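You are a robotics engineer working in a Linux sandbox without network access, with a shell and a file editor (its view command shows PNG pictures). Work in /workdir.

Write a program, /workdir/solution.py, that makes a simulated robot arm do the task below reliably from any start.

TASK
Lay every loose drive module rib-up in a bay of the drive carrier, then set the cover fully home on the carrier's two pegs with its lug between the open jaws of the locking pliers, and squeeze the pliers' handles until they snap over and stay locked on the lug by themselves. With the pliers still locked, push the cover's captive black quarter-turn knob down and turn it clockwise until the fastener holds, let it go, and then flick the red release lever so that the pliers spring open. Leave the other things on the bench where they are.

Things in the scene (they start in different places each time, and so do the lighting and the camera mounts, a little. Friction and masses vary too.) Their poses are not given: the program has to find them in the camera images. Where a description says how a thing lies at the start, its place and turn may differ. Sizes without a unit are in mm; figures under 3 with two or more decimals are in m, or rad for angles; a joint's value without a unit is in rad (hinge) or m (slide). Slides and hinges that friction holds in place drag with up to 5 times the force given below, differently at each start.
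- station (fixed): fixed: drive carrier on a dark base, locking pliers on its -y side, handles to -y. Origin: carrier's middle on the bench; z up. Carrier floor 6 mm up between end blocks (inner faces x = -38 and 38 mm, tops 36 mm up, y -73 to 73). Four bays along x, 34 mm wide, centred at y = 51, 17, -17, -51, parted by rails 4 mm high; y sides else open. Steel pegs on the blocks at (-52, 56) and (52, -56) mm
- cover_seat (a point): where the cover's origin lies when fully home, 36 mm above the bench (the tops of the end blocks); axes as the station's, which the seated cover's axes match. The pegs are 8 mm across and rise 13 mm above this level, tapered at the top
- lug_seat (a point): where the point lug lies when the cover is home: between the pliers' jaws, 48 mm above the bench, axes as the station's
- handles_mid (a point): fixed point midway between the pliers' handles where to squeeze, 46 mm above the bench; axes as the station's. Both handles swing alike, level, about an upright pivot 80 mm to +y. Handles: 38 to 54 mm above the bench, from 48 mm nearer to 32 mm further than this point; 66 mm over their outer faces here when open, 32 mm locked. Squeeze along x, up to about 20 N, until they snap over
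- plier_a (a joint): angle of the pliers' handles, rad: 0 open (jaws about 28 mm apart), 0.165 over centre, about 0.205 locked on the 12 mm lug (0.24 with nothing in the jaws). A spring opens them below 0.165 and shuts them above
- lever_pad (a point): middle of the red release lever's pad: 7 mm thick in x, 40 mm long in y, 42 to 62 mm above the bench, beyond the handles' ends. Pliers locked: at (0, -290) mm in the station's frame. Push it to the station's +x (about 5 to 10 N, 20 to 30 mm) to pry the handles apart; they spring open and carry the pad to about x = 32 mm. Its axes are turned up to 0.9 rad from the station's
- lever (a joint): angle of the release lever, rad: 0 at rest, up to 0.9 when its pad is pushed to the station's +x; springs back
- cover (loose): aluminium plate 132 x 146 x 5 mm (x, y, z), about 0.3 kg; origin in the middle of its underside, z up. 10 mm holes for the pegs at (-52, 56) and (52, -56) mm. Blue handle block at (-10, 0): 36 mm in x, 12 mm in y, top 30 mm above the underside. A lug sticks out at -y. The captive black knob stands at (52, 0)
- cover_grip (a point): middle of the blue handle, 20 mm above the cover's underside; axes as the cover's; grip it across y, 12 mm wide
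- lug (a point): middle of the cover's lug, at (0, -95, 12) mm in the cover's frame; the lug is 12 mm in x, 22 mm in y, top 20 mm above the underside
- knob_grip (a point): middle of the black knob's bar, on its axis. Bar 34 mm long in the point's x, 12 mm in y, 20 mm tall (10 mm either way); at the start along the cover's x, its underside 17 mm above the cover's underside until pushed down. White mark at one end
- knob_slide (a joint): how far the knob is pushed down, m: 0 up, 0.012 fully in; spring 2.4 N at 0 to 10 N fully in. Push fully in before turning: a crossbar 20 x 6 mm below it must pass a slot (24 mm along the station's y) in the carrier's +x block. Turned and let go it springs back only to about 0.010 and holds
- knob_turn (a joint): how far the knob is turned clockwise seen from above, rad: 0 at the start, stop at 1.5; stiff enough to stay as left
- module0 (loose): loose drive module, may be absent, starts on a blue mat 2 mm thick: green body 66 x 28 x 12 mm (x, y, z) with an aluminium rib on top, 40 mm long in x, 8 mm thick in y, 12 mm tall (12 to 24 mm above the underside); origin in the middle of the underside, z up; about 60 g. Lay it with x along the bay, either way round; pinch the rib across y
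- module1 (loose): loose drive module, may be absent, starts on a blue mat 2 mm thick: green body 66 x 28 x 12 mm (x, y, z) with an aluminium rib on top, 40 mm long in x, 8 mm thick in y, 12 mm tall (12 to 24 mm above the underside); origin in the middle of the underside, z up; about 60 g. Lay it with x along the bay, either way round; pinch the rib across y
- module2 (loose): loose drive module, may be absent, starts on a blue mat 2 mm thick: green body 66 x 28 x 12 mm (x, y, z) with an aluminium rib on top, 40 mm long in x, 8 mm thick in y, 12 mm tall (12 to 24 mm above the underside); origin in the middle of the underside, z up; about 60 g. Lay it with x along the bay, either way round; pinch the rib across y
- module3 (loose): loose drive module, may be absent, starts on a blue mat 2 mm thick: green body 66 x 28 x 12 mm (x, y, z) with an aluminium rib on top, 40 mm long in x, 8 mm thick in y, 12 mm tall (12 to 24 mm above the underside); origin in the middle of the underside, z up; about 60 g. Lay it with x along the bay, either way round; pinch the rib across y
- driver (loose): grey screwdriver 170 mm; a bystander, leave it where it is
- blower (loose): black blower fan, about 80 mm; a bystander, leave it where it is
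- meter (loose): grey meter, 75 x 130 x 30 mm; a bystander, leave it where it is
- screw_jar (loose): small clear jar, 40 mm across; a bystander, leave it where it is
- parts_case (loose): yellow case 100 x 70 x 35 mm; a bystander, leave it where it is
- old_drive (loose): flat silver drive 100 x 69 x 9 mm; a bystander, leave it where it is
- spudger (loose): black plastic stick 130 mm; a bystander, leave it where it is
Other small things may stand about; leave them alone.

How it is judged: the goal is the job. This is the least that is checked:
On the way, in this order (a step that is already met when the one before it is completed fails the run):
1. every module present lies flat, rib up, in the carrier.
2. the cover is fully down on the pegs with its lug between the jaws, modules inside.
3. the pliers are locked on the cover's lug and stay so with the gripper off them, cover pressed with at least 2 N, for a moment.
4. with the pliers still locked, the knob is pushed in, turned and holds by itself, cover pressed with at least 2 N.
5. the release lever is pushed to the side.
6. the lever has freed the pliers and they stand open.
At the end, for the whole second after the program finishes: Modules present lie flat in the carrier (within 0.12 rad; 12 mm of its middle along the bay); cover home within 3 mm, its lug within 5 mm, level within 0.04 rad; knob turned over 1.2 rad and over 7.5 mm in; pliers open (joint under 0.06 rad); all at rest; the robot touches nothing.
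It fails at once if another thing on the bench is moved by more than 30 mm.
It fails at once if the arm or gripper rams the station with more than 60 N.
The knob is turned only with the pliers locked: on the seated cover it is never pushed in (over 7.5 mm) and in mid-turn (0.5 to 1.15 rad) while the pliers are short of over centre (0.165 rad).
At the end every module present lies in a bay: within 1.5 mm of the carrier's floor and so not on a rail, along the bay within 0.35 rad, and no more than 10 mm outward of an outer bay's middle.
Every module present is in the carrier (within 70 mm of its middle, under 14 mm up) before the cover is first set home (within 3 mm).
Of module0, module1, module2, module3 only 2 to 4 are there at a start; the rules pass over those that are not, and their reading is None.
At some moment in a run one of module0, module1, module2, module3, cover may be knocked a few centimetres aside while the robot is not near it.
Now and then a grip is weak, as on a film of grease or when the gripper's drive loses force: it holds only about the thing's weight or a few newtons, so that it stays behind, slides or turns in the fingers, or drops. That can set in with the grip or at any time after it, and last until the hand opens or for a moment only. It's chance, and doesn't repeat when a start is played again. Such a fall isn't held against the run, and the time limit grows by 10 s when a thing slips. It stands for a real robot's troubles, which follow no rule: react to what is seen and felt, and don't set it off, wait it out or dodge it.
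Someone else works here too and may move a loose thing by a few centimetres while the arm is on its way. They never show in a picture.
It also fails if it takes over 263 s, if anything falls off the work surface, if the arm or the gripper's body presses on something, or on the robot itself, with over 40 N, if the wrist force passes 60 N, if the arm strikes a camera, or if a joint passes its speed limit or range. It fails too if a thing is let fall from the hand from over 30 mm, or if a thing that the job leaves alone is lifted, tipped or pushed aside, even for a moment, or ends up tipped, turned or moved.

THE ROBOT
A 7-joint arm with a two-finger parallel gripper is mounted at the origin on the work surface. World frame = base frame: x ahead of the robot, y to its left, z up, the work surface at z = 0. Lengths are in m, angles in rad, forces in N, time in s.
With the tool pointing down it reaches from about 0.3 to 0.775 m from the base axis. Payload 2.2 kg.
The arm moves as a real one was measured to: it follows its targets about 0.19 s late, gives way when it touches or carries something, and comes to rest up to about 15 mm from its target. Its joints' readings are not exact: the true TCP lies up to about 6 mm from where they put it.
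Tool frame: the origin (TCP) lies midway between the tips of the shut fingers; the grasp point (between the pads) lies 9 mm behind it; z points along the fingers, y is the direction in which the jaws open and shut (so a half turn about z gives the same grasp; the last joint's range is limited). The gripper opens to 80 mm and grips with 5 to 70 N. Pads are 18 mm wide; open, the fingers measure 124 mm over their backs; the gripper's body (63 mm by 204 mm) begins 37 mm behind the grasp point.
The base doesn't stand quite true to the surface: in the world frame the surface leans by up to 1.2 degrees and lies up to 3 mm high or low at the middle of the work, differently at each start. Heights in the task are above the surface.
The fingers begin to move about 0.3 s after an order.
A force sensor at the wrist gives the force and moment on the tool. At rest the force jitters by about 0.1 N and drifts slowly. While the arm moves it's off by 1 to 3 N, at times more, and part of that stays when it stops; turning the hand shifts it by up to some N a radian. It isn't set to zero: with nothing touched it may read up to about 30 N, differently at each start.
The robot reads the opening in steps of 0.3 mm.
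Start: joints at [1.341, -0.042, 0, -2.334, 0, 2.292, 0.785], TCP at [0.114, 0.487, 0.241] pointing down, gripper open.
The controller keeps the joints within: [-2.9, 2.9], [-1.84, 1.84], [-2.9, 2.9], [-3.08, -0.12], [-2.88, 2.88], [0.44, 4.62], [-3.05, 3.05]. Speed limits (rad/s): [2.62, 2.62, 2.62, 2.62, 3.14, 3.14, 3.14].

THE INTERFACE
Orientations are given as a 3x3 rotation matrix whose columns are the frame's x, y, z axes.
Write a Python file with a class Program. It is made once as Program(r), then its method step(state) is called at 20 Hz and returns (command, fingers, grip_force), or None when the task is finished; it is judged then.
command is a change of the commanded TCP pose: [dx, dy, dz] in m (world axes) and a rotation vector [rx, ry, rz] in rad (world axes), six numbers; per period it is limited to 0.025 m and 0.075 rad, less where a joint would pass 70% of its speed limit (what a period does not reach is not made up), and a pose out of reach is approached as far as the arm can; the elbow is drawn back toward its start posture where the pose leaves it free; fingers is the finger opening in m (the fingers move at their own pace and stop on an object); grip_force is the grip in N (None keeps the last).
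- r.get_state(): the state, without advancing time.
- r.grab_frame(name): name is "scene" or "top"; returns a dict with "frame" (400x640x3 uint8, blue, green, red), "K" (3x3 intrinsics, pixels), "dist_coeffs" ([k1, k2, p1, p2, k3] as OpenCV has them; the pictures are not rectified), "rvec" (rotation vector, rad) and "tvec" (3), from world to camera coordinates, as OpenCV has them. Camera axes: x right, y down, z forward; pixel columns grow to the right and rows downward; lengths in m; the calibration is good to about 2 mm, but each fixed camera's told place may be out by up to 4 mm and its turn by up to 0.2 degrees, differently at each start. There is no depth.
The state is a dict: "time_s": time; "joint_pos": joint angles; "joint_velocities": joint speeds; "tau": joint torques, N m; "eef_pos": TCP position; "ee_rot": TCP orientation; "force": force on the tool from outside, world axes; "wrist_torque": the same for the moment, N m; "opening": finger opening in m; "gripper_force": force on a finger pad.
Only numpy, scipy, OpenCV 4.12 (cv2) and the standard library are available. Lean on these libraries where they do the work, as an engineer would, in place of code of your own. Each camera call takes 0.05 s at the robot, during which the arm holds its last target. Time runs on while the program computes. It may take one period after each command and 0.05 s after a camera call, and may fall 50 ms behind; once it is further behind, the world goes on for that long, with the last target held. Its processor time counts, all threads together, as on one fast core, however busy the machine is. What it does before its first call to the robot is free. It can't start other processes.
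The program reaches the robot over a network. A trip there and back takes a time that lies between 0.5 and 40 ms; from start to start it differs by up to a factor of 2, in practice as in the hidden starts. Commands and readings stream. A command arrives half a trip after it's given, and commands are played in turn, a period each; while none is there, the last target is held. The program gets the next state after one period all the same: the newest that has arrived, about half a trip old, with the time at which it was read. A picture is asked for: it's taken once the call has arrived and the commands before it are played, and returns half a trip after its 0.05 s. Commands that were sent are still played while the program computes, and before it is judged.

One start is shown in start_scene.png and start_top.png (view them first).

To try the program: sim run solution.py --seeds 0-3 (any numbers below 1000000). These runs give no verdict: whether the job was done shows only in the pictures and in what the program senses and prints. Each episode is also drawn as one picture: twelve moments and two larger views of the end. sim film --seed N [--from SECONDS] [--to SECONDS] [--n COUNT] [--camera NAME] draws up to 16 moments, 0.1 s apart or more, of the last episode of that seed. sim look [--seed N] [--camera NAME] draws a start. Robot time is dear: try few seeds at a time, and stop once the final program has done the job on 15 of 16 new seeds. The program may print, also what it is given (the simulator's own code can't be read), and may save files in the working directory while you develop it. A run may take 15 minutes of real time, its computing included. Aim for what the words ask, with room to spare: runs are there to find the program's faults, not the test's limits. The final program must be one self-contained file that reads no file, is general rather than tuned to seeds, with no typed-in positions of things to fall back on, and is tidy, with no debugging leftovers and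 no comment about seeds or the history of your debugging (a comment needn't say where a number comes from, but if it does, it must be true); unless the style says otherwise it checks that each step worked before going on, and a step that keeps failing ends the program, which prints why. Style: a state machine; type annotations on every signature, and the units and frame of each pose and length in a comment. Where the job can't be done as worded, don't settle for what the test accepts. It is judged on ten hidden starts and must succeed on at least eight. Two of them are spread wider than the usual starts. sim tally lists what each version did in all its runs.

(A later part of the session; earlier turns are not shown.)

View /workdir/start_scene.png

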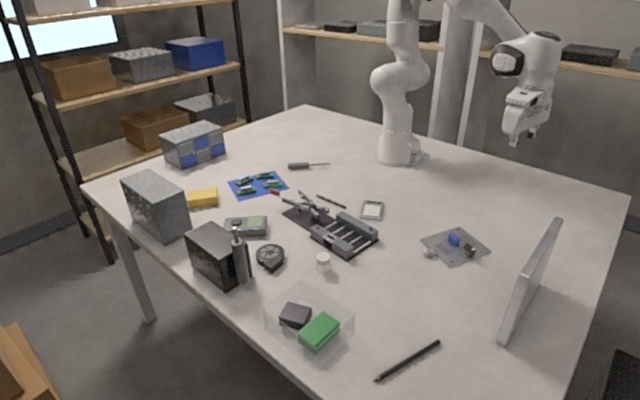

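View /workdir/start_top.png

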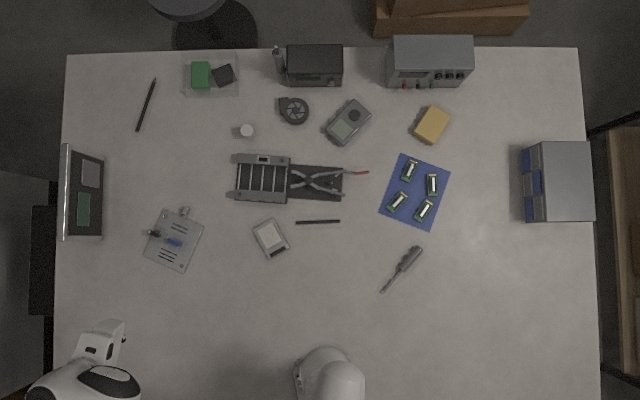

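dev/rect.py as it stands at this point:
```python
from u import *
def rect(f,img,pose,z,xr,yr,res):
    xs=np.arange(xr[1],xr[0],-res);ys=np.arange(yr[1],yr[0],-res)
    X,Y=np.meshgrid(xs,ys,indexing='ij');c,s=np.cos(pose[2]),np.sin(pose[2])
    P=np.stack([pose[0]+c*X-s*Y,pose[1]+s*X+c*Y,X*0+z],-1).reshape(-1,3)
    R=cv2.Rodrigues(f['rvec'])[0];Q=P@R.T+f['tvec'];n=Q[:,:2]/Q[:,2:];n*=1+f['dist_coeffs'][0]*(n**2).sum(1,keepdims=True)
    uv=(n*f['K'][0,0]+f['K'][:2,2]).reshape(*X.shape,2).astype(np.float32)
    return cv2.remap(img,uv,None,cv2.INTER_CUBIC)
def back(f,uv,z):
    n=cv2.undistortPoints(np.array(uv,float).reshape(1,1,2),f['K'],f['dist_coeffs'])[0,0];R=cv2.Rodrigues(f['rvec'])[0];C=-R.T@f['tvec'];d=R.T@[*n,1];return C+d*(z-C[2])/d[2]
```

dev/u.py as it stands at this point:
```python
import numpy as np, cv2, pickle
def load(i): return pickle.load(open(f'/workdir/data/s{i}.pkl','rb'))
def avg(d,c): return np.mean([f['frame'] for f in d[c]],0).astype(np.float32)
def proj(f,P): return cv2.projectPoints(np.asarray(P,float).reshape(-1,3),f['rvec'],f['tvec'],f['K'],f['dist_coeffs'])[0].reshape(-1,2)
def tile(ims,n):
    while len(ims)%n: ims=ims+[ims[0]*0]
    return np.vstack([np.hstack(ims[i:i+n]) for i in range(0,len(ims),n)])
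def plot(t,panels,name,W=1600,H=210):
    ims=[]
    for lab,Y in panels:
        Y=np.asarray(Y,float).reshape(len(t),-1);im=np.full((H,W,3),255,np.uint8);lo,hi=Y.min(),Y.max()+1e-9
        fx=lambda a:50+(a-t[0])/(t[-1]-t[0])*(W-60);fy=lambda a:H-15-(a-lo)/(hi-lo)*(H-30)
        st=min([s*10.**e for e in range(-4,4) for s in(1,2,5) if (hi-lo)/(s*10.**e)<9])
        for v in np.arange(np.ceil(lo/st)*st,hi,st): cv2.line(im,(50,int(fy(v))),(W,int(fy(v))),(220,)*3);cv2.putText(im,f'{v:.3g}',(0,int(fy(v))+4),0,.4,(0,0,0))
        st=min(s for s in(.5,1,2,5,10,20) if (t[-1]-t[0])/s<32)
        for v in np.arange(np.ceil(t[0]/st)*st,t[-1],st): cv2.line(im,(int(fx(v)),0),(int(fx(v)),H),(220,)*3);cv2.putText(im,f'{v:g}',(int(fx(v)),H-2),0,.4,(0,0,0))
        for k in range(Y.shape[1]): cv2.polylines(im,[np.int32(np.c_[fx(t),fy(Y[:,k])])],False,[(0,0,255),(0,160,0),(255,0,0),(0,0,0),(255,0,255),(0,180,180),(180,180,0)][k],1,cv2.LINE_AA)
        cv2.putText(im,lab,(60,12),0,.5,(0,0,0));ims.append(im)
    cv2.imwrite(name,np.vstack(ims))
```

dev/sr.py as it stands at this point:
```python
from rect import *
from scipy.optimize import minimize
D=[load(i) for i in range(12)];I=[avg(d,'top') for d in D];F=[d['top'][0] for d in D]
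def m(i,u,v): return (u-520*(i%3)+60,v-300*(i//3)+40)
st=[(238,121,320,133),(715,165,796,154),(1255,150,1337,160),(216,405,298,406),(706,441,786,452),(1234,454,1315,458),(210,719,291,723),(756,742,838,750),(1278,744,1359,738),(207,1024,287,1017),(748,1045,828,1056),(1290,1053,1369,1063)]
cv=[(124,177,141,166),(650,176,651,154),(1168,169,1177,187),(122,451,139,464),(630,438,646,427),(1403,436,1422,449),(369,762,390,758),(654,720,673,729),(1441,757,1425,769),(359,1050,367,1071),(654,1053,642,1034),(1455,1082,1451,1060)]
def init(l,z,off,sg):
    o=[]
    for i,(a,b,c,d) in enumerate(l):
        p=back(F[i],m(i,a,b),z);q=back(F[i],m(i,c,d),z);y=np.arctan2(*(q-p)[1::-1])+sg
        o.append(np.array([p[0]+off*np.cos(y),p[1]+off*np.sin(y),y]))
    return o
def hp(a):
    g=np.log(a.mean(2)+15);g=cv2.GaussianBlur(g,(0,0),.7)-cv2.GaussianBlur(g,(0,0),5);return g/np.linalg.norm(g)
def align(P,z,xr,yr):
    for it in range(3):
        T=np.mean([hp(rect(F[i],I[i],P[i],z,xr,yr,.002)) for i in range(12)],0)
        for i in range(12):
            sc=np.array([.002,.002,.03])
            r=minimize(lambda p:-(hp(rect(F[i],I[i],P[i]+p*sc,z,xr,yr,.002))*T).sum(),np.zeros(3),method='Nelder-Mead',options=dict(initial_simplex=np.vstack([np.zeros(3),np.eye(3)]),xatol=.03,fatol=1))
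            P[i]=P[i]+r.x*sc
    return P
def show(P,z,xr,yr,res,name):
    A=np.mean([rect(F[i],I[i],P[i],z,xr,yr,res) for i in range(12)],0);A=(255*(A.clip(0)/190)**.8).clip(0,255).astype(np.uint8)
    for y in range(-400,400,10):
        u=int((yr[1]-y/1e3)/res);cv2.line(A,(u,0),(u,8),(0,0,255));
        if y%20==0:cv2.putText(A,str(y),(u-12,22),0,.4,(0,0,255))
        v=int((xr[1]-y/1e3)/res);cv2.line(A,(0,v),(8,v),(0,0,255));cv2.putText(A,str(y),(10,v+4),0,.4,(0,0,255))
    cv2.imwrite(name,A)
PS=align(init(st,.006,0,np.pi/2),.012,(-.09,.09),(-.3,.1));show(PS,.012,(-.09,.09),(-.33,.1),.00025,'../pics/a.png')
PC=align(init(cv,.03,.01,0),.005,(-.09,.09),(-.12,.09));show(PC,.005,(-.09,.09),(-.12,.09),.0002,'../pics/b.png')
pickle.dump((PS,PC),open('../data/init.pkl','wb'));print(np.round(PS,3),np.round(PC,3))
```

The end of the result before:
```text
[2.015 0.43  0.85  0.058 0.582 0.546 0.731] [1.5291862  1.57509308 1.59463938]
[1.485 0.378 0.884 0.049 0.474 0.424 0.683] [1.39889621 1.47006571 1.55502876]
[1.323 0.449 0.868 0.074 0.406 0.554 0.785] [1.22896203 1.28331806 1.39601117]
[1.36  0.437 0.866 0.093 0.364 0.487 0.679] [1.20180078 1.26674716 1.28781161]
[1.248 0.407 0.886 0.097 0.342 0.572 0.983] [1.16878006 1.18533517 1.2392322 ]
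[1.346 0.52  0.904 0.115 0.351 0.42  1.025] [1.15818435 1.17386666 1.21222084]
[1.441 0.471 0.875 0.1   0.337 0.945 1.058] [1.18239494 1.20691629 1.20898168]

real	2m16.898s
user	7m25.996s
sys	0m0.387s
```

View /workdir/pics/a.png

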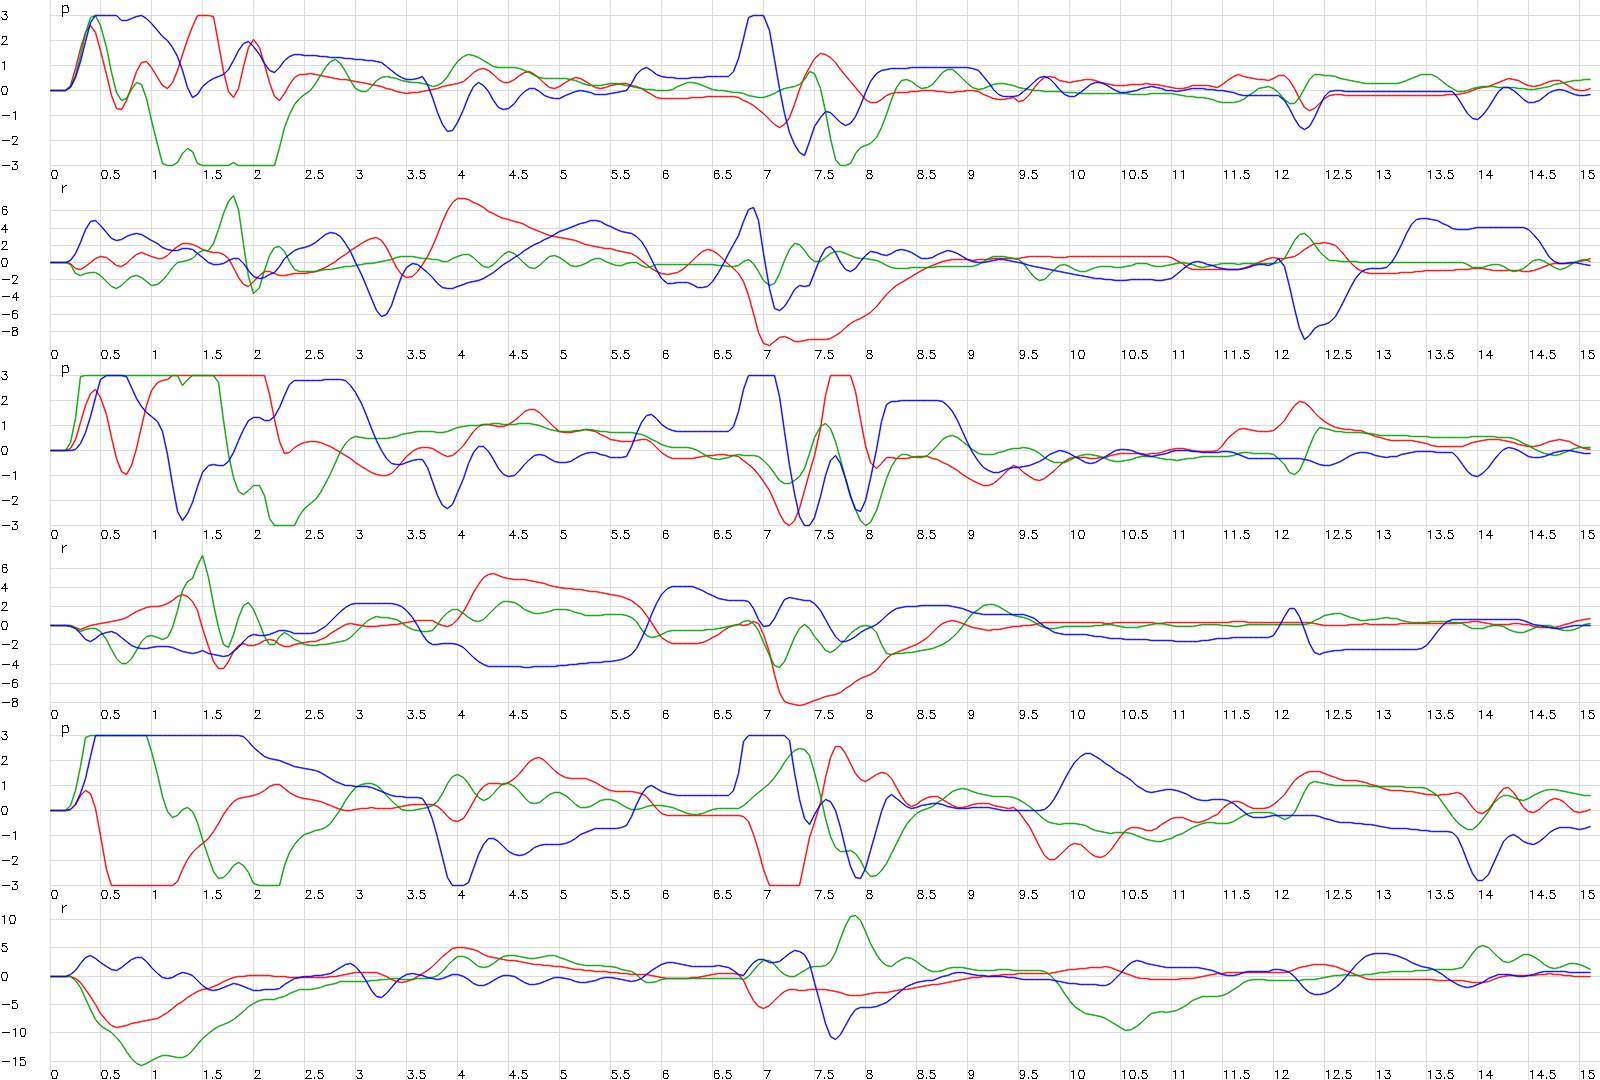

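```bash
cd /workdir/dev; python3 -c "
from rect import *
PS,PC=pickle.load(open('../data/init.pkl','rb'))
def crop(d,c,P,h,k):
    u,v=proj(d[c][0],P)[0].astype(int);a=avg(d,c)[v-h:v+h,u-h:u+h];return cv2.resize(a,(400,400),interpolation=cv2.INTER_CUBIC)*k
o=[]
for i,uv in[(0,(438,216)),(5,(180,180)),(8,(204,227))]:
    d=load(i);M=back(d['top'][0],uv,0);C=[*PC[i][:2],.01]
    o+=[crop(d,'top',M,30,1.6),crop(d,'scene',M,30,1.2),crop(d,'top',C,36,1.3),crop(d,'scene',C,36,1.1)]
    if i==0:print(avg(d,'top')[194,424:443].round().T)
cv2.imwrite('../pics/a.png',tile(o,4).clip(0,255).astype('u1'))
"
```

View /workdir/pics/a.png

```text
[[ 76.  65.  66.  79.  46.  26.  52.  60. 144. 153. 134.   4.  19.  64.
   53.  71.  83.  90.  92.]
 [ 54.  51.  59.  80.  53.  35.  61.  69. 151. 158. 137.   5.  17.  56.
   38.  49.  56.  60.  60.]
 [ 41.  37.  45.  66.  40.  24.  53.  64. 148. 156. 135.   2.  11.  48.
   28.  39.  45.  49.  49.]]
```

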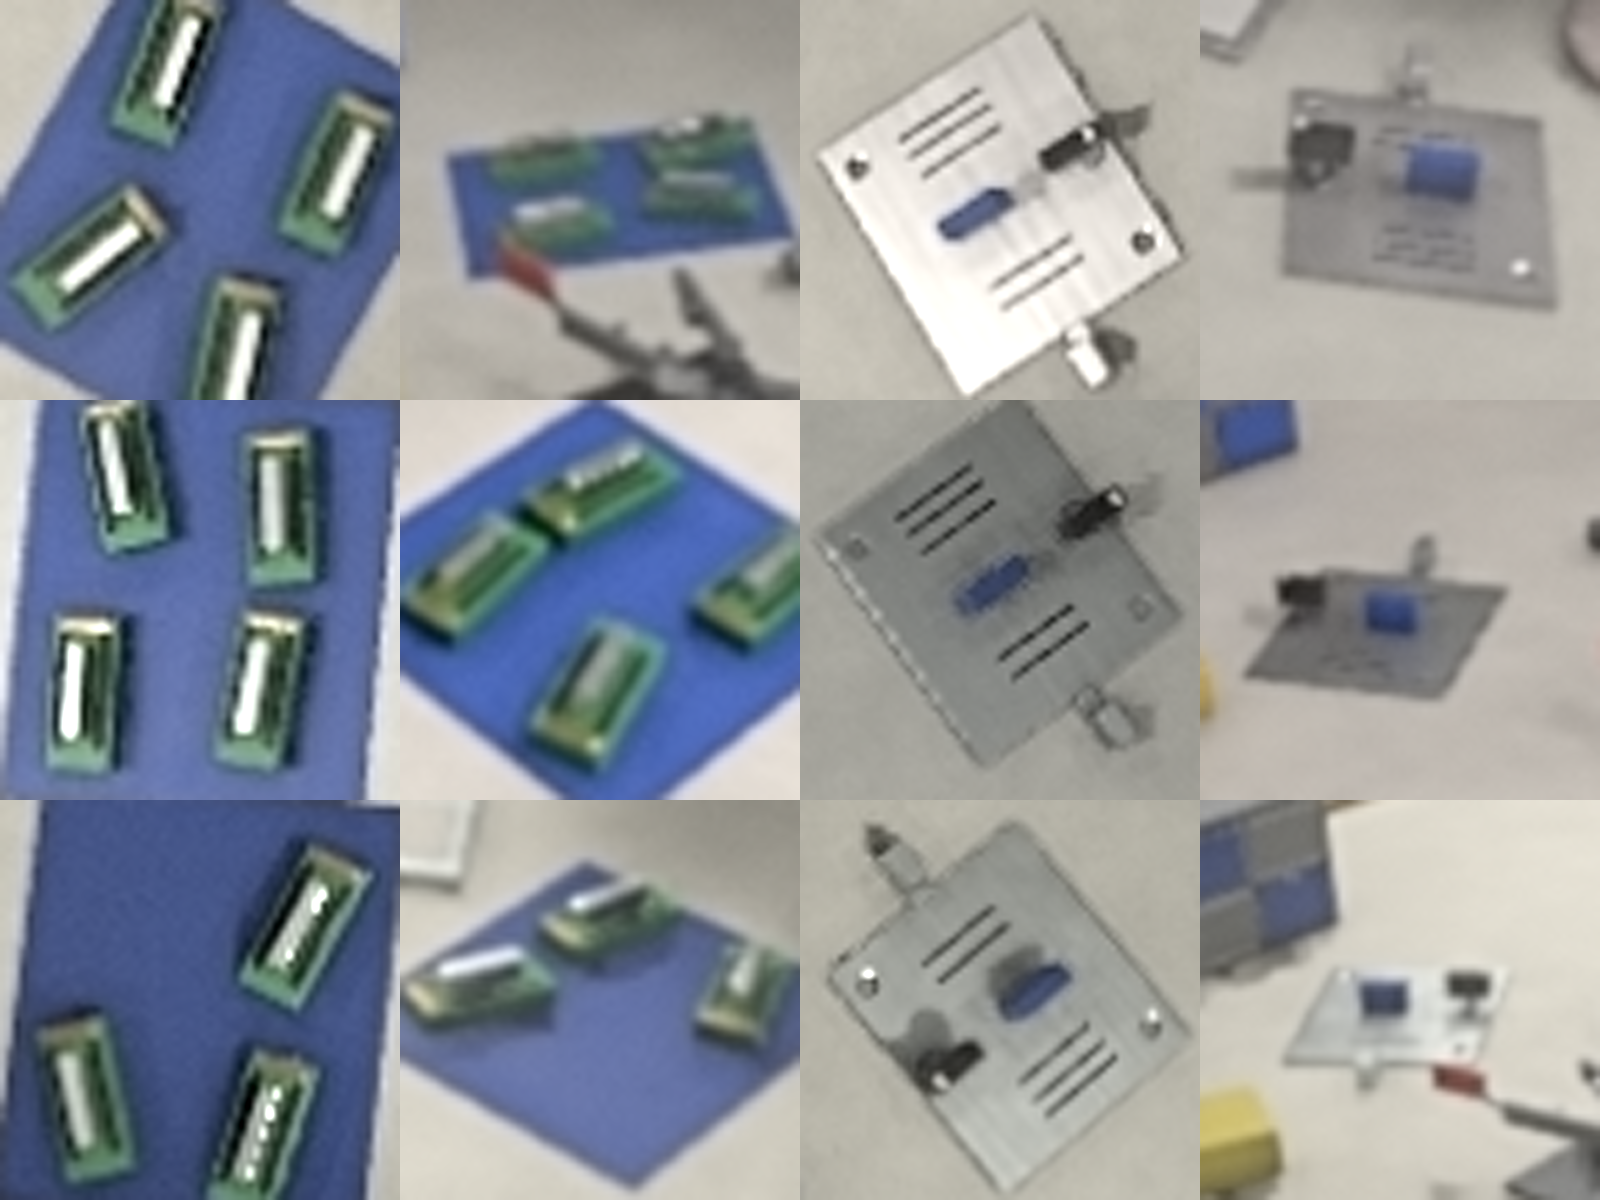

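```bash
cd /workdir/dev; cat > p1_vision.py <<'E'
"""Load the drive carrier, seat its cover, clamp it, fasten it and free the pliers.

The job is a state machine (class Job): each state acts, checks the result and names the next
state. Things are found by drawing simple models of them into the camera pictures and fitting
the drawings. The station is also touched with the fingertips, which ties the cameras to the
arm's own readings.

Conventions, unless a comment says otherwise:
  * lengths in m, angles in rad, forces in N, times in s;
  * a pose is a 4x4 matrix that takes a thing's own frame to the world (robot base) frame;
  * points, directions and forces are in the world frame.
"""
from __future__ import annotations

from collections import Counter, deque
from dataclasses import dataclass
from enum import Enum, auto
from typing import Any, Callable, Generator, Optional, Sequence, TypeVar

import cv2
import numpy as np
from numpy.typing import ArrayLike
from scipy.spatial.transform import Rotation

cv2.setNumThreads(1)

Array = np.ndarray
Result = TypeVar("Result")
Action = Generator[None, None, Result]  # yields once per control period, then returns its result

MM = 1e-3  # m
X_AXIS, Y_AXIS, Z_AXIS = np.eye(3)


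# ---------------------------------------------------------------------------------- geometry

def shift(x: float = 0.0, y: float = 0.0, z: float = 0.0) -> Array:
    """Translation by (x, y, z) m, along the axes of the pose it is appended to."""
    pose = np.eye(4)
    pose[:3, 3] = x, y, z
    return pose


def turn(x: float = 0.0, y: float = 0.0, z: float = 0.0) -> Array:
    """Rotation by the rotation vector (x, y, z) rad, in the axes of the pose it is appended to."""
    pose = np.eye(4)
    pose[:3, :3] = Rotation.from_rotvec([x, y, z]).as_matrix()
    return pose


def transform(pose: Array, points: ArrayLike) -> Array:
    """Points (m) in a pose's own frame, expressed in its parent frame."""
    return np.asarray(points) @ pose[:3, :3].T + pose[:3, 3]


def relative(frame: Array, pose: Array) -> Array:
    """A world pose expressed in another world pose's frame."""
    return np.linalg.solve(frame, pose)


def nudged(pose: Array, step: Array) -> Array:
    """A pose moved by step[:3] m and turned about its origin by step[3:] rad, world axes."""
    result = turn(*step[3:]) @ pose
    result[:3, 3] = pose[:3, 3] + step[:3]
    return result


def difference(goal: Array, start: Array) -> Array:
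    """The step (m and rad, world axes) that nudges the pose start onto the pose goal."""
    rotation = Rotation.from_matrix(goal[:3, :3] @ start[:3, :3].T)
    return np.r_[goal[:3, 3] - start[:3, 3], rotation.as_rotvec()]


def norm(vector: ArrayLike) -> float:
    """Length of a vector, in its own unit."""
    return float(np.linalg.norm(vector))


def yaw_of(pose: Array) -> float:
    """Heading (rad) of a pose's x axis in its parent frame."""
    return float(np.arctan2(pose[1, 0], pose[0, 0]))


def tilt_of(pose: Array) -> float:
    """Angle (rad) between a pose's z axis and that of its parent frame."""
    return float(np.arccos(np.clip(pose[2, 2], -1.0, 1.0)))


# ------------------------------------------------------------------------------------ models

@dataclass(frozen=True)
class Face:
    """A flat convex patch. Faces of like paint and normal are taken to look alike."""
    corners: Array  # m, model frame
    normal: Array  # outward, model frame
    paint: str


PAINTS = {  # blue, green, red, as shares of the bench's brightness
    "base": (.2, .2, .2), "floor": (.25, .25, .25), "block": (.6, .6, .6), "metal": (1., 1., 1.),
    "steel": (.75, .75, .75), "black": (.1, .1, .1), "vent": (.15, .15, .15),
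    "hole": (.6, .6, .6), "collar": (.4, .4, .4), "lug": (1., 1., 1.), "mark": (1.2, 1.2, 1.2),
    "blue": (.8, .4, .25), "green": (.35, .55, .3), "gold": (.5, .8, .9),
}


def patch(outline: ArrayLike, z: float, paint: str) -> list[Face]:
    """An upward face with the given xy outline at height z; mm, model frame."""
    return [Face(np.insert(np.asarray(outline, float), 2, z, axis=1) * MM, Z_AXIS, paint)]


def rectangle(x0: float, x1: float, y0: float, y1: float) -> Array:
    """Anticlockwise outline; mm, model frame."""
    return np.array([(x0, y0), (x1, y0), (x1, y1), (x0, y1)], float)


def circle(x: float, y: float, radius: float) -> Array:
    """Anticlockwise outline; mm, model frame."""
    angles = np.arange(8) * np.pi / 4
    return np.c_[x + radius * np.cos(angles), y + radius * np.sin(angles)]


def box(x0: float, x1: float, y0: float, y1: float, z0: float, z1: float,
        paint: str) -> list[Face]:
    """The six faces of a box; mm, model frame."""
    outline = rectangle(x0, x1, y0, y1)
    low, high = (np.insert(outline, 2, z, axis=1) * MM for z in (z0, z1))
    sides = [Face(np.array([low[i - 1], low[i], high[i], high[i - 1]]), normal, paint)
             for i, normal in enumerate((-X_AXIS, -Y_AXIS, X_AXIS, Y_AXIS))]
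    return [Face(low, -Z_AXIS, paint), *sides, Face(high, Z_AXIS, paint)]


class Model:
    """A thing's visible faces, listed from the bottom up."""

    def __init__(self, parts: Sequence[list[Face]], level: float) -> None:
        self.faces = [face for part in parts for face in part]
        self.level = level  # m, model frame: the height of most of its visible detail
        self.corners = np.vstack([face.corners for face in self.faces])  # m, model frame
        self.splits = np.cumsum([len(face.corners) for face in self.faces])[:-1]
        self.normals = np.array([face.normal for face in self.faces])
        self.offsets = np.array([face.normal @ face.corners[0] for face in self.faces])  # m
        keys = [(face.paint, *face.normal) for face in self.faces]
        kinds = list(dict.fromkeys(keys))
        self.labels = [kinds.index(key) + 1 for key in keys]  # label 0 is the background
        self.colours = np.array([(1., 1., 1.)] + [PAINTS[kind[0]] for kind in kinds], np.float32)


# Parts in mm, each in its thing's own frame.
STATION = Model([
    box(-50, 50, -231, -77, 0, 4, "base"),
    box(-70, 70, -77, 77, 0, 4, "base"),
    box(-38, 38, -73, 73, 4, 6, "floor"),
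    *(box(-38, 38, y - 1.5, y + 1.5, 6, 10, "metal") for y in (-68, -34, 0, 34, 68)),
    box(-66, -38, -73, 73, 4, 36, "block"),
    box(38, 66, -73, 73, 4, 36, "block"),
    patch(rectangle(38, 66, -20, 20), 36, "steel"),
    patch(rectangle(47, 57, -12, 12), 36, "black"),
    box(-55, -49, 53, 59, 36, 47, "hole"),
    box(49, 55, -59, -53, 36, 47, "hole"),
], level=0.015)
COVER = Model([
    box(-66, 66, -73, 73, 0, 5, "metal"),
    *(patch(rectangle(-25, 25, y - 1.5, y + 1.5), 5, "vent") for y in (56, 46, 34, -34, -46)),
    patch(circle(-52, 56, 5.5), 5, "hole"),
    patch(circle(52, -56, 5.5), 5, "hole"),
    patch(circle(52, 0, 11), 6, "collar"),
    box(-6, 6, -84, -73, 0, 8, "lug"),
    box(-6, 6, -106, -84, 4, 20, "lug"),
    box(-28, 8, -6, 6, 5, 30, "blue"),
    box(35, 69, -6, 6, 17, 37, "black"),
    patch(rectangle(60, 67, -2, 2), 37, "mark"),
], level=0.010)
MODULE = Model([
    box(-33, 33, -14, 14, 0, 12, "green"),
    patch(rectangle(-24, 24, -10, 10), 12, "black"),
    patch(rectangle(27, 33, -12, 12), 12, "gold"),
    box(-20, 20, -4, 4, 12, 24, "metal"),
], level=0.016)


# ------------------------------------------------------------------------------------ vision

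class View:
    """A picture with its calibration. Colours are scaled so that the bench is about (1, 1, 1)."""

    def __init__(self, shot: dict[str, Any], correction: ArrayLike = (0.0, 0.0, 0.0)) -> None:
        """The correction (m, world) is added to the camera's told place."""
        self.intrinsics = np.asarray(shot["K"], float)
        self.distortion = np.asarray(shot["dist_coeffs"], float)
        self.rvec = np.asarray(shot["rvec"], float)
        self.rotation = cv2.Rodrigues(self.rvec)[0]  # world to camera
        self.centre = correction - self.rotation.T @ np.ravel(shot["tvec"])  # m, world
        frame = shot["frame"]
        self.size = np.array(frame.shape[1::-1])  # pixels: columns, rows
        bench = np.mgrid[0.25:0.7:12j, -0.45:0.45:20j, 0:0:1j].reshape(3, -1).T  # m, world
        columns, rows = np.clip(self.project(bench).astype(int), 0, self.size - 1).T
        white = np.maximum(np.percentile(frame[rows, columns], 65, axis=0), 1.0)
        self.image = frame * (1.0 / white).astype(np.float32)
        self.clear = np.ones(frame.shape[:2], np.uint8)  # 0 where the robot hides the bench

    def project(self, points: ArrayLike) -> Array:
        """Pixels of world points (m)."""
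        points = np.ascontiguousarray(points, float).reshape(-1, 3)
        return cv2.projectPoints(points, self.rvec, -self.rotation @ self.centre,
                                 self.intrinsics, self.distortion)[0][:, 0]

    def unproject(self, pixels: ArrayLike, plane: Array) -> Array:
        """World points (m) where pixels' rays meet the xy plane of a world pose."""
        pixels = np.ascontiguousarray(pixels, float).reshape(-1, 1, 2)
        flat = cv2.undistortPoints(pixels, self.intrinsics, self.distortion)[:, 0]
        rays = np.insert(flat, 2, 1.0, axis=1) @ self.rotation
        reach = (plane[:3, 3] - self.centre) @ plane[:3, 2] / (rays @ plane[:3, 2])
        return self.centre + rays * reach[:, None]

    def silhouette(self, points: Array) -> Array:
        """Mask of the pixels inside the convex hull of world points (m)."""
        hull = cv2.convexHull(np.rint(self.project(points)).astype(np.int32))
        return cv2.fillConvexPoly(np.zeros_like(self.clear), hull, 1)

    def hide(self, points: Array) -> None:
        """Leave out what lies behind the convex hull of world points (m)."""
        self.clear[self.silhouette(points) > 0] = 0

    def tint(self, channel: int) -> Array:
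        """How far one colour channel stands above both others, relative to the brightness."""
        planes = list(cv2.split(cv2.GaussianBlur(self.image, (0, 0), 0.7)))
        own = planes.pop(channel)
        return (own - np.maximum(*planes)) / (own + 0.15) * self.clear


BLUE, GREEN, RED = range(3)


def blobs(mask: Array, smallest: int, largest: int) -> list[Array]:
    """Pixels (column, row) of each connected patch in a mask whose area is in the given range."""
    count, labels, stats, _ = cv2.connectedComponentsWithStats(mask.astype(np.uint8))
    return [cv2.findNonZero((labels == i).astype(np.uint8))[:, 0] for i in range(1, count)
            if smallest <= stats[i, cv2.CC_STAT_AREA] <= largest]


class Comparison:
    """Compares a drawing of a model with the part of a view around it."""

    FINE = 4  # drawn samples per pixel, each way
    MARGIN = 7  # pixels around the model
    SHARP, BROAD = 0.7, 2.5  # pixels: only detail between these two blurs is compared

    def __init__(self, view: View, model: Model, pose: Array) -> None:
        self.view, self.model = view, model
        outline = view.project(transform(pose, model.corners))
        self.low = np.clip(outline.min(0).astype(int) - self.MARGIN, 0, view.size - 8)
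        high = np.clip(outline.max(0).astype(int) + self.MARGIN + 1, self.low + 8, view.size)
        window = np.s_[self.low[1]:high[1], self.low[0]:high[0]]
        self.image = view.image[window]
        self.clear = cv2.erode(view.clear[window], np.ones((3, 3))).astype(np.float32)
        self.seen = self.detail(self.image)
        self.pixels = np.mgrid[window][::-1].reshape(2, -1).T
        index = np.arange(self.clear.size).reshape(self.clear.shape) * len(model.colours)
        self.bins = index.repeat(self.FINE, 0).repeat(self.FINE, 1)

    def detail(self, image: Array) -> Array:
        """The image without its noise and its broad shading."""
        return (cv2.GaussianBlur(image, (0, 0), self.SHARP)
                - cv2.GaussianBlur(image, (0, 0), self.BROAD))

    def coverage(self, pose: Array) -> Array:
        """The share of each pixel that each label covers, with the model at a world pose."""
        model = self.model
        eye = transform(np.linalg.inv(pose), self.view.centre)  # m, model frame
        fine = (self.view.project(transform(pose, model.corners)) - self.low + 0.5) * self.FINE
        outlines = np.split(np.rint((fine - 0.5) * 16).astype(np.int32), model.splits)
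        canvas = np.zeros(self.bins.shape, np.uint8)
        facing = np.flatnonzero(model.normals @ eye > model.offsets)
        for i in facing if eye[2] > 0 else facing[::-1]:
            cv2.fillConvexPoly(canvas, outlines[i], model.labels[i], shift=4)
        counts = np.bincount((self.bins + canvas).ravel(),
                             minlength=self.clear.size * len(model.colours))
        shares = counts.reshape(*self.clear.shape, -1).astype(np.float32) / self.FINE ** 2
        return cv2.GaussianBlur(shares, (3, 3), 0.5)

    def draw(self, pose: Array) -> tuple[Array, Array]:
        """The model at a world pose, in colours fitted to the view, and each pixel's weight."""
        shares = self.coverage(pose)
        outside = shares[..., 0]
        bare = (outside > 0.98) * self.clear + np.float32(1e-4)
        ground = (cv2.GaussianBlur(self.image * bare[..., None], (0, 0), 2.0)
                  * (outside / cv2.GaussianBlur(bare, (0, 0), 2.0))[..., None])
        faces = shares[..., 1:].reshape(outside.size, -1)
        used = faces * self.clear.reshape(-1, 1)
        prior = 0.5  # weight of the nominal colours, in pixels
        colours = np.linalg.solve(
            used.T @ used + prior * np.eye(faces.shape[1], dtype=np.float32),
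            used.T @ (self.image - ground).reshape(-1, 3) + prior * self.model.colours[1:])
        weight = cv2.dilate((outside < 0.7).astype(np.float32), np.ones((3, 3))) * self.clear
        return ground + (faces @ colours).reshape(ground.shape), weight

    def linearise(self, pose: Array) -> tuple[Array, Array, float]:
        """Normal equations for a step (m and rad, world axes) of the pose, and the correlation."""
        drawing, weight = self.draw(pose)
        drawn = self.detail(drawing)
        used = weight > 0
        if used.sum() < 20:
            return np.zeros((6, 6)), np.zeros(6), 0.0
        view = self.view
        slopes = np.stack(np.gradient(drawn, axis=(1, 0)), axis=-1)[used]  # per pixel moved
        points = view.unproject(self.pixels[used.ravel()], pose @ shift(z=self.model.level))
        local = (points - view.centre) @ view.rotation.T  # m, camera frame
        depth = local[:, 2, None, None]
        flow = (view.rotation[:2] - local[:, :2, None] / depth * view.rotation[2]) / depth
        by_shift = slopes @ flow * view.intrinsics[0, 0]
        by_turn = np.cross((points - pose[:3, 3])[:, None], by_shift)
        jacobian = np.concatenate([by_shift, by_turn], axis=2).reshape(-1, 6)
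        seen, drawn = self.seen[used], drawn[used]
        misfit = np.sum((seen - drawn) ** 2, axis=1)
        scale = 6.0 * np.median(misfit) + 1e-4
        weighted = jacobian.T * np.repeat(1.0 / (scale + misfit), 3)  # Cauchy loss
        correlation = float(np.sum(seen * drawn)) / (norm(seen) * norm(drawn) + 1e-9)
        return weighted @ jacobian, weighted @ (seen - drawn).ravel(), correlation


@dataclass
class Sighting:
    """Where a thing was seen."""
    pose: Array  # m, world
    score: float  # correlation of drawing and picture, up to 1


FLAT = (0, 1, 5)  # a fit may change x, y and the turn about z, in the thing's own axes
FREE = (0, 1, 2, 3, 4, 5)


def fit(views: Sequence[View], model: Model, pose: Array, freedoms: Sequence[int] = FLAT,
        rounds: int = 10) -> Sighting:
    """Refine a rough world pose of a model by Gauss-Newton steps."""
    comparisons = [Comparison(view, model, pose) for view in views]
    unit = np.array([MM] * 3 + [0.02] * 3)  # m and rad of like effect
    score = 0.0
    for _ in range(rounds):
        hessians, gradients, scores = zip(*(each.linearise(pose) for each in comparisons))
        score = float(np.mean(scores))
        basis = (np.kron(np.eye(2), pose[:3, :3]) * unit)[:, list(freedoms)]
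        step = np.linalg.solve(basis.T @ sum(hessians) @ basis + 0.1 * np.eye(len(freedoms)),
                               basis.T @ sum(gradients))
        pose = nudged(pose, basis @ np.clip(step, -4.0, 4.0))
        if norm(step) < 0.06:
            break
    return Sighting(pose, score)


def lying(bench: Array, point: Array, yaw: float) -> Array:
    """World pose at a world point (m), parallel to the bench and turned by yaw from its axes."""
    pose = bench @ turn(z=yaw)
    pose[:3, 3] = point
    return pose


def find_station(view: View) -> Sighting:
    """Search the top view for the station, taking the bench to be the world's xy plane."""
    cell = 0.005  # m per map cell
    corner = np.array([0.05, -0.75])  # m, world: where the map begins
    grid = np.mgrid[0:200, 0:300].transpose(1, 2, 0) * cell + corner
    pixels = view.project(np.insert(grid, 2, STATION.level, axis=2)).reshape(grid.shape)
    grey = cv2.GaussianBlur(view.image.mean(axis=2), (0, 0), 1.0)
    plan = cv2.remap(grey, pixels.astype(np.float32), None, cv2.INTER_LINEAR, borderValue=1.0)
    middle = shift(y=0.077)  # m: takes the station's frame to the middle of its footprint
    half, fine = 36, 3  # template's half width in cells; samples per cell
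    guesses = []
    for yaw in np.arange(0.0, 2 * np.pi, np.pi / 40):
        canvas = np.ones((2 * half * fine,) * 2, np.float32)
        for face in STATION.faces:
            if face.normal[2] > 0:
                cells = transform(turn(z=yaw) @ middle, face.corners)[:, 1::-1] / cell + half
                cv2.fillConvexPoly(canvas, ((cells + 0.5) * fine).astype(np.int32),
                                   PAINTS[face.paint][GREEN])
        template = cv2.resize(canvas, (2 * half,) * 2, interpolation=cv2.INTER_AREA)
        _, score, _, best = cv2.minMaxLoc(cv2.matchTemplate(plan, template, cv2.TM_CCOEFF_NORMED))
        place = corner + (np.array(best[::-1]) + half) * cell  # m, world
        guesses.append(Sighting(shift(*place) @ turn(z=yaw) @ middle, score))
    return fit([view], STATION, best_of(guesses).pose, rounds=15)


def best_of(sightings: Sequence[Sighting]) -> Sighting:
    """The sighting with the highest score, or one that scores 0 if there is none."""
    return max(sightings, key=lambda each: each.score, default=Sighting(np.eye(4), 0.0))
E
cat > t1.py <<'E'
from p1_vision import *
from u import load,tile,pickle
import time
PS,PC=pickle.load(open('../data/init.pkl','rb'));o=[];g=[]
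def pair(v,m,p,sz=(260,190)):
    c=Comparison(v,m,p);return [cv2.resize(a,sz,interpolation=cv2.INTER_CUBIC)*170 for a in(c.image*(.5+.5*c.clear[...,None]),c.draw(p)[0])]
f=lambda s:np.r_[s.pose[:3,3]*1e3,yaw_of(s.pose)*1e3,s.score*100].round(1)
np.set_printoptions(suppress=True,linewidth=200)
if __name__=='__main__':
  for i in range(12):
    d=load(i);T=View(d['top'][0]);S=View(d['scene'][0]);t=time.process_time();a=find_station(T);t1=time.process_time();b=fit([S],STATION,a.pose,rounds=20);t2=time.process_time()
    c=fit([T],COVER,shift(*PC[i][:2])@turn(z=PC[i][2]),rounds=20);t3=time.process_time();e=fit([S],COVER,c.pose,rounds=30)
    print(i,f(a),f(b)-f(a),f(c),f(e)-f(c),np.round([t1-t,t2-t1,t3-t2],2))
    if i<6:o+=pair(T,STATION,a.pose)+pair(S,STATION,b.pose)+pair(T,COVER,c.pose,(190,190))+pair(S,COVER,e.pose,(190,190))
    g.append((np.dstack([T.tint(k) for k in range(3)])*[600,1500,600])[40:340,60:580])
  cv2.imwrite('../pics/a.png',tile(o,8).clip(0,255).astype('u1'));cv2.imwrite('../pics/b.png',tile(g,3).clip(0,255).astype('u1'))
E
export OMP_NUM_THREADS=1; python3 t1.py
```

View /workdir/pics/a.png

View /workdir/pics/b.png

```text
0 [ 592.9   54.2    0.  -274.9   10.1] [-6.4  1.8  0.  28.8 11.3] [  422.9   344.8     0.  -1034.4     0. ] [15.7  7.   0.  25.4  3.6] [0.23 0.08 0.03]
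1 [451.2 167.    0.  255.2   1.8] [  0.5 -14.7   0.  131.    3.7] [ 428.8  362.4    0.  -124.8   11.9] [ 0.2  0.   0.  66.5 -5.8] [0.23 0.09 0.07]
2 [ 512.2  125.2    0.  -251.1    3.6] [  2.8  -1.    0.  -56.2  14.2] [  412.4   357.6     0.  -2699.1    13.9] [-21.8  -4.3   0.   49.6  -6.4] [0.21 0.08 0.09]
3 [ 621.2  134.3    0.  -139.9    5.5] [  0.7  -8.6   0.  -25.8   8.8] [  444.9   391.3     0.  -2230.4    17.5] [ -1.8   5.5   0.  117.9 -14.4] [0.21 0.13 0.08]
4 [ 544.2  223.5    0.  -266.8    5.3] [  0.7   3.3   0.  -30.2  12.8] [  543.9   411.1     0.  -1246.9     7.7] [-2.8 -1.9  0.  -7.3  3.5] [0.21 0.1  0.07]
5 [ 485.2  164.8    0.  -194.5   12. ] [   7.5    5.5    0.  -111.4    3.1] [  515.3  -321.2     0.  -2167.1     3.7] [ -16.7  -15.     0.  -122.9   -1.1] [0.2  0.09 0.08]
6 [ 607.4  132.6    0.  -185.6    9. ] [  5.2  -2.5   0.  -76.7   6.8] [  478.2  -348.6     0.  -1409.3    16.1] [-12.8 -27.3   0.  282.9 -23.2] [0.21 0.1  0.08]
7 [504.2  72.3   0.  -68.5   4.3] [-10.9  -7.7   0.    7.8  24.4] [  554.7   356.      0.  -2153.4    12.5] [  -5.    -9.     0.  -125.6    5.7] [0.2  0.07 0.08]
8 [523.2  50.9   0.   73.9  -3.7] [ 7.1  7.7  0.  75.6 10.6] [ 478.9 -410.     0.  2055.4   15.3] [   5.2   26.7    0.  -266.7    9.6] [0.19 0.09 0.08]
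9 [575.4 134.1   0.   65.1   0.8] [-10.1  -0.6   0.   42.5  21.2] [  465.2  -301.2     0.  -2867.9    15.4] [ -2.6 -21.7   0.  -39.3  -8.2] [0.23 0.11 0.08]
10 [476.7  66.1   0.   19.8   3.3] [ -6.3 -19.    0.  139.3   8.2] [480.2 351.    0.  421.3  17.5] [ 13.8  -1.9   0.   85.2 -19.9] [0.22 0.11 0.08]
11 [ 500.    43.1    0.  -145.1   -2.2] [10.9 13.2  0.  62.3 10. ] [ 424.5 -446.8    0.   119.9   -0.1] [20.2 -6.4  0.  84.8 22.2] [0.21 0.09 0.07]
```

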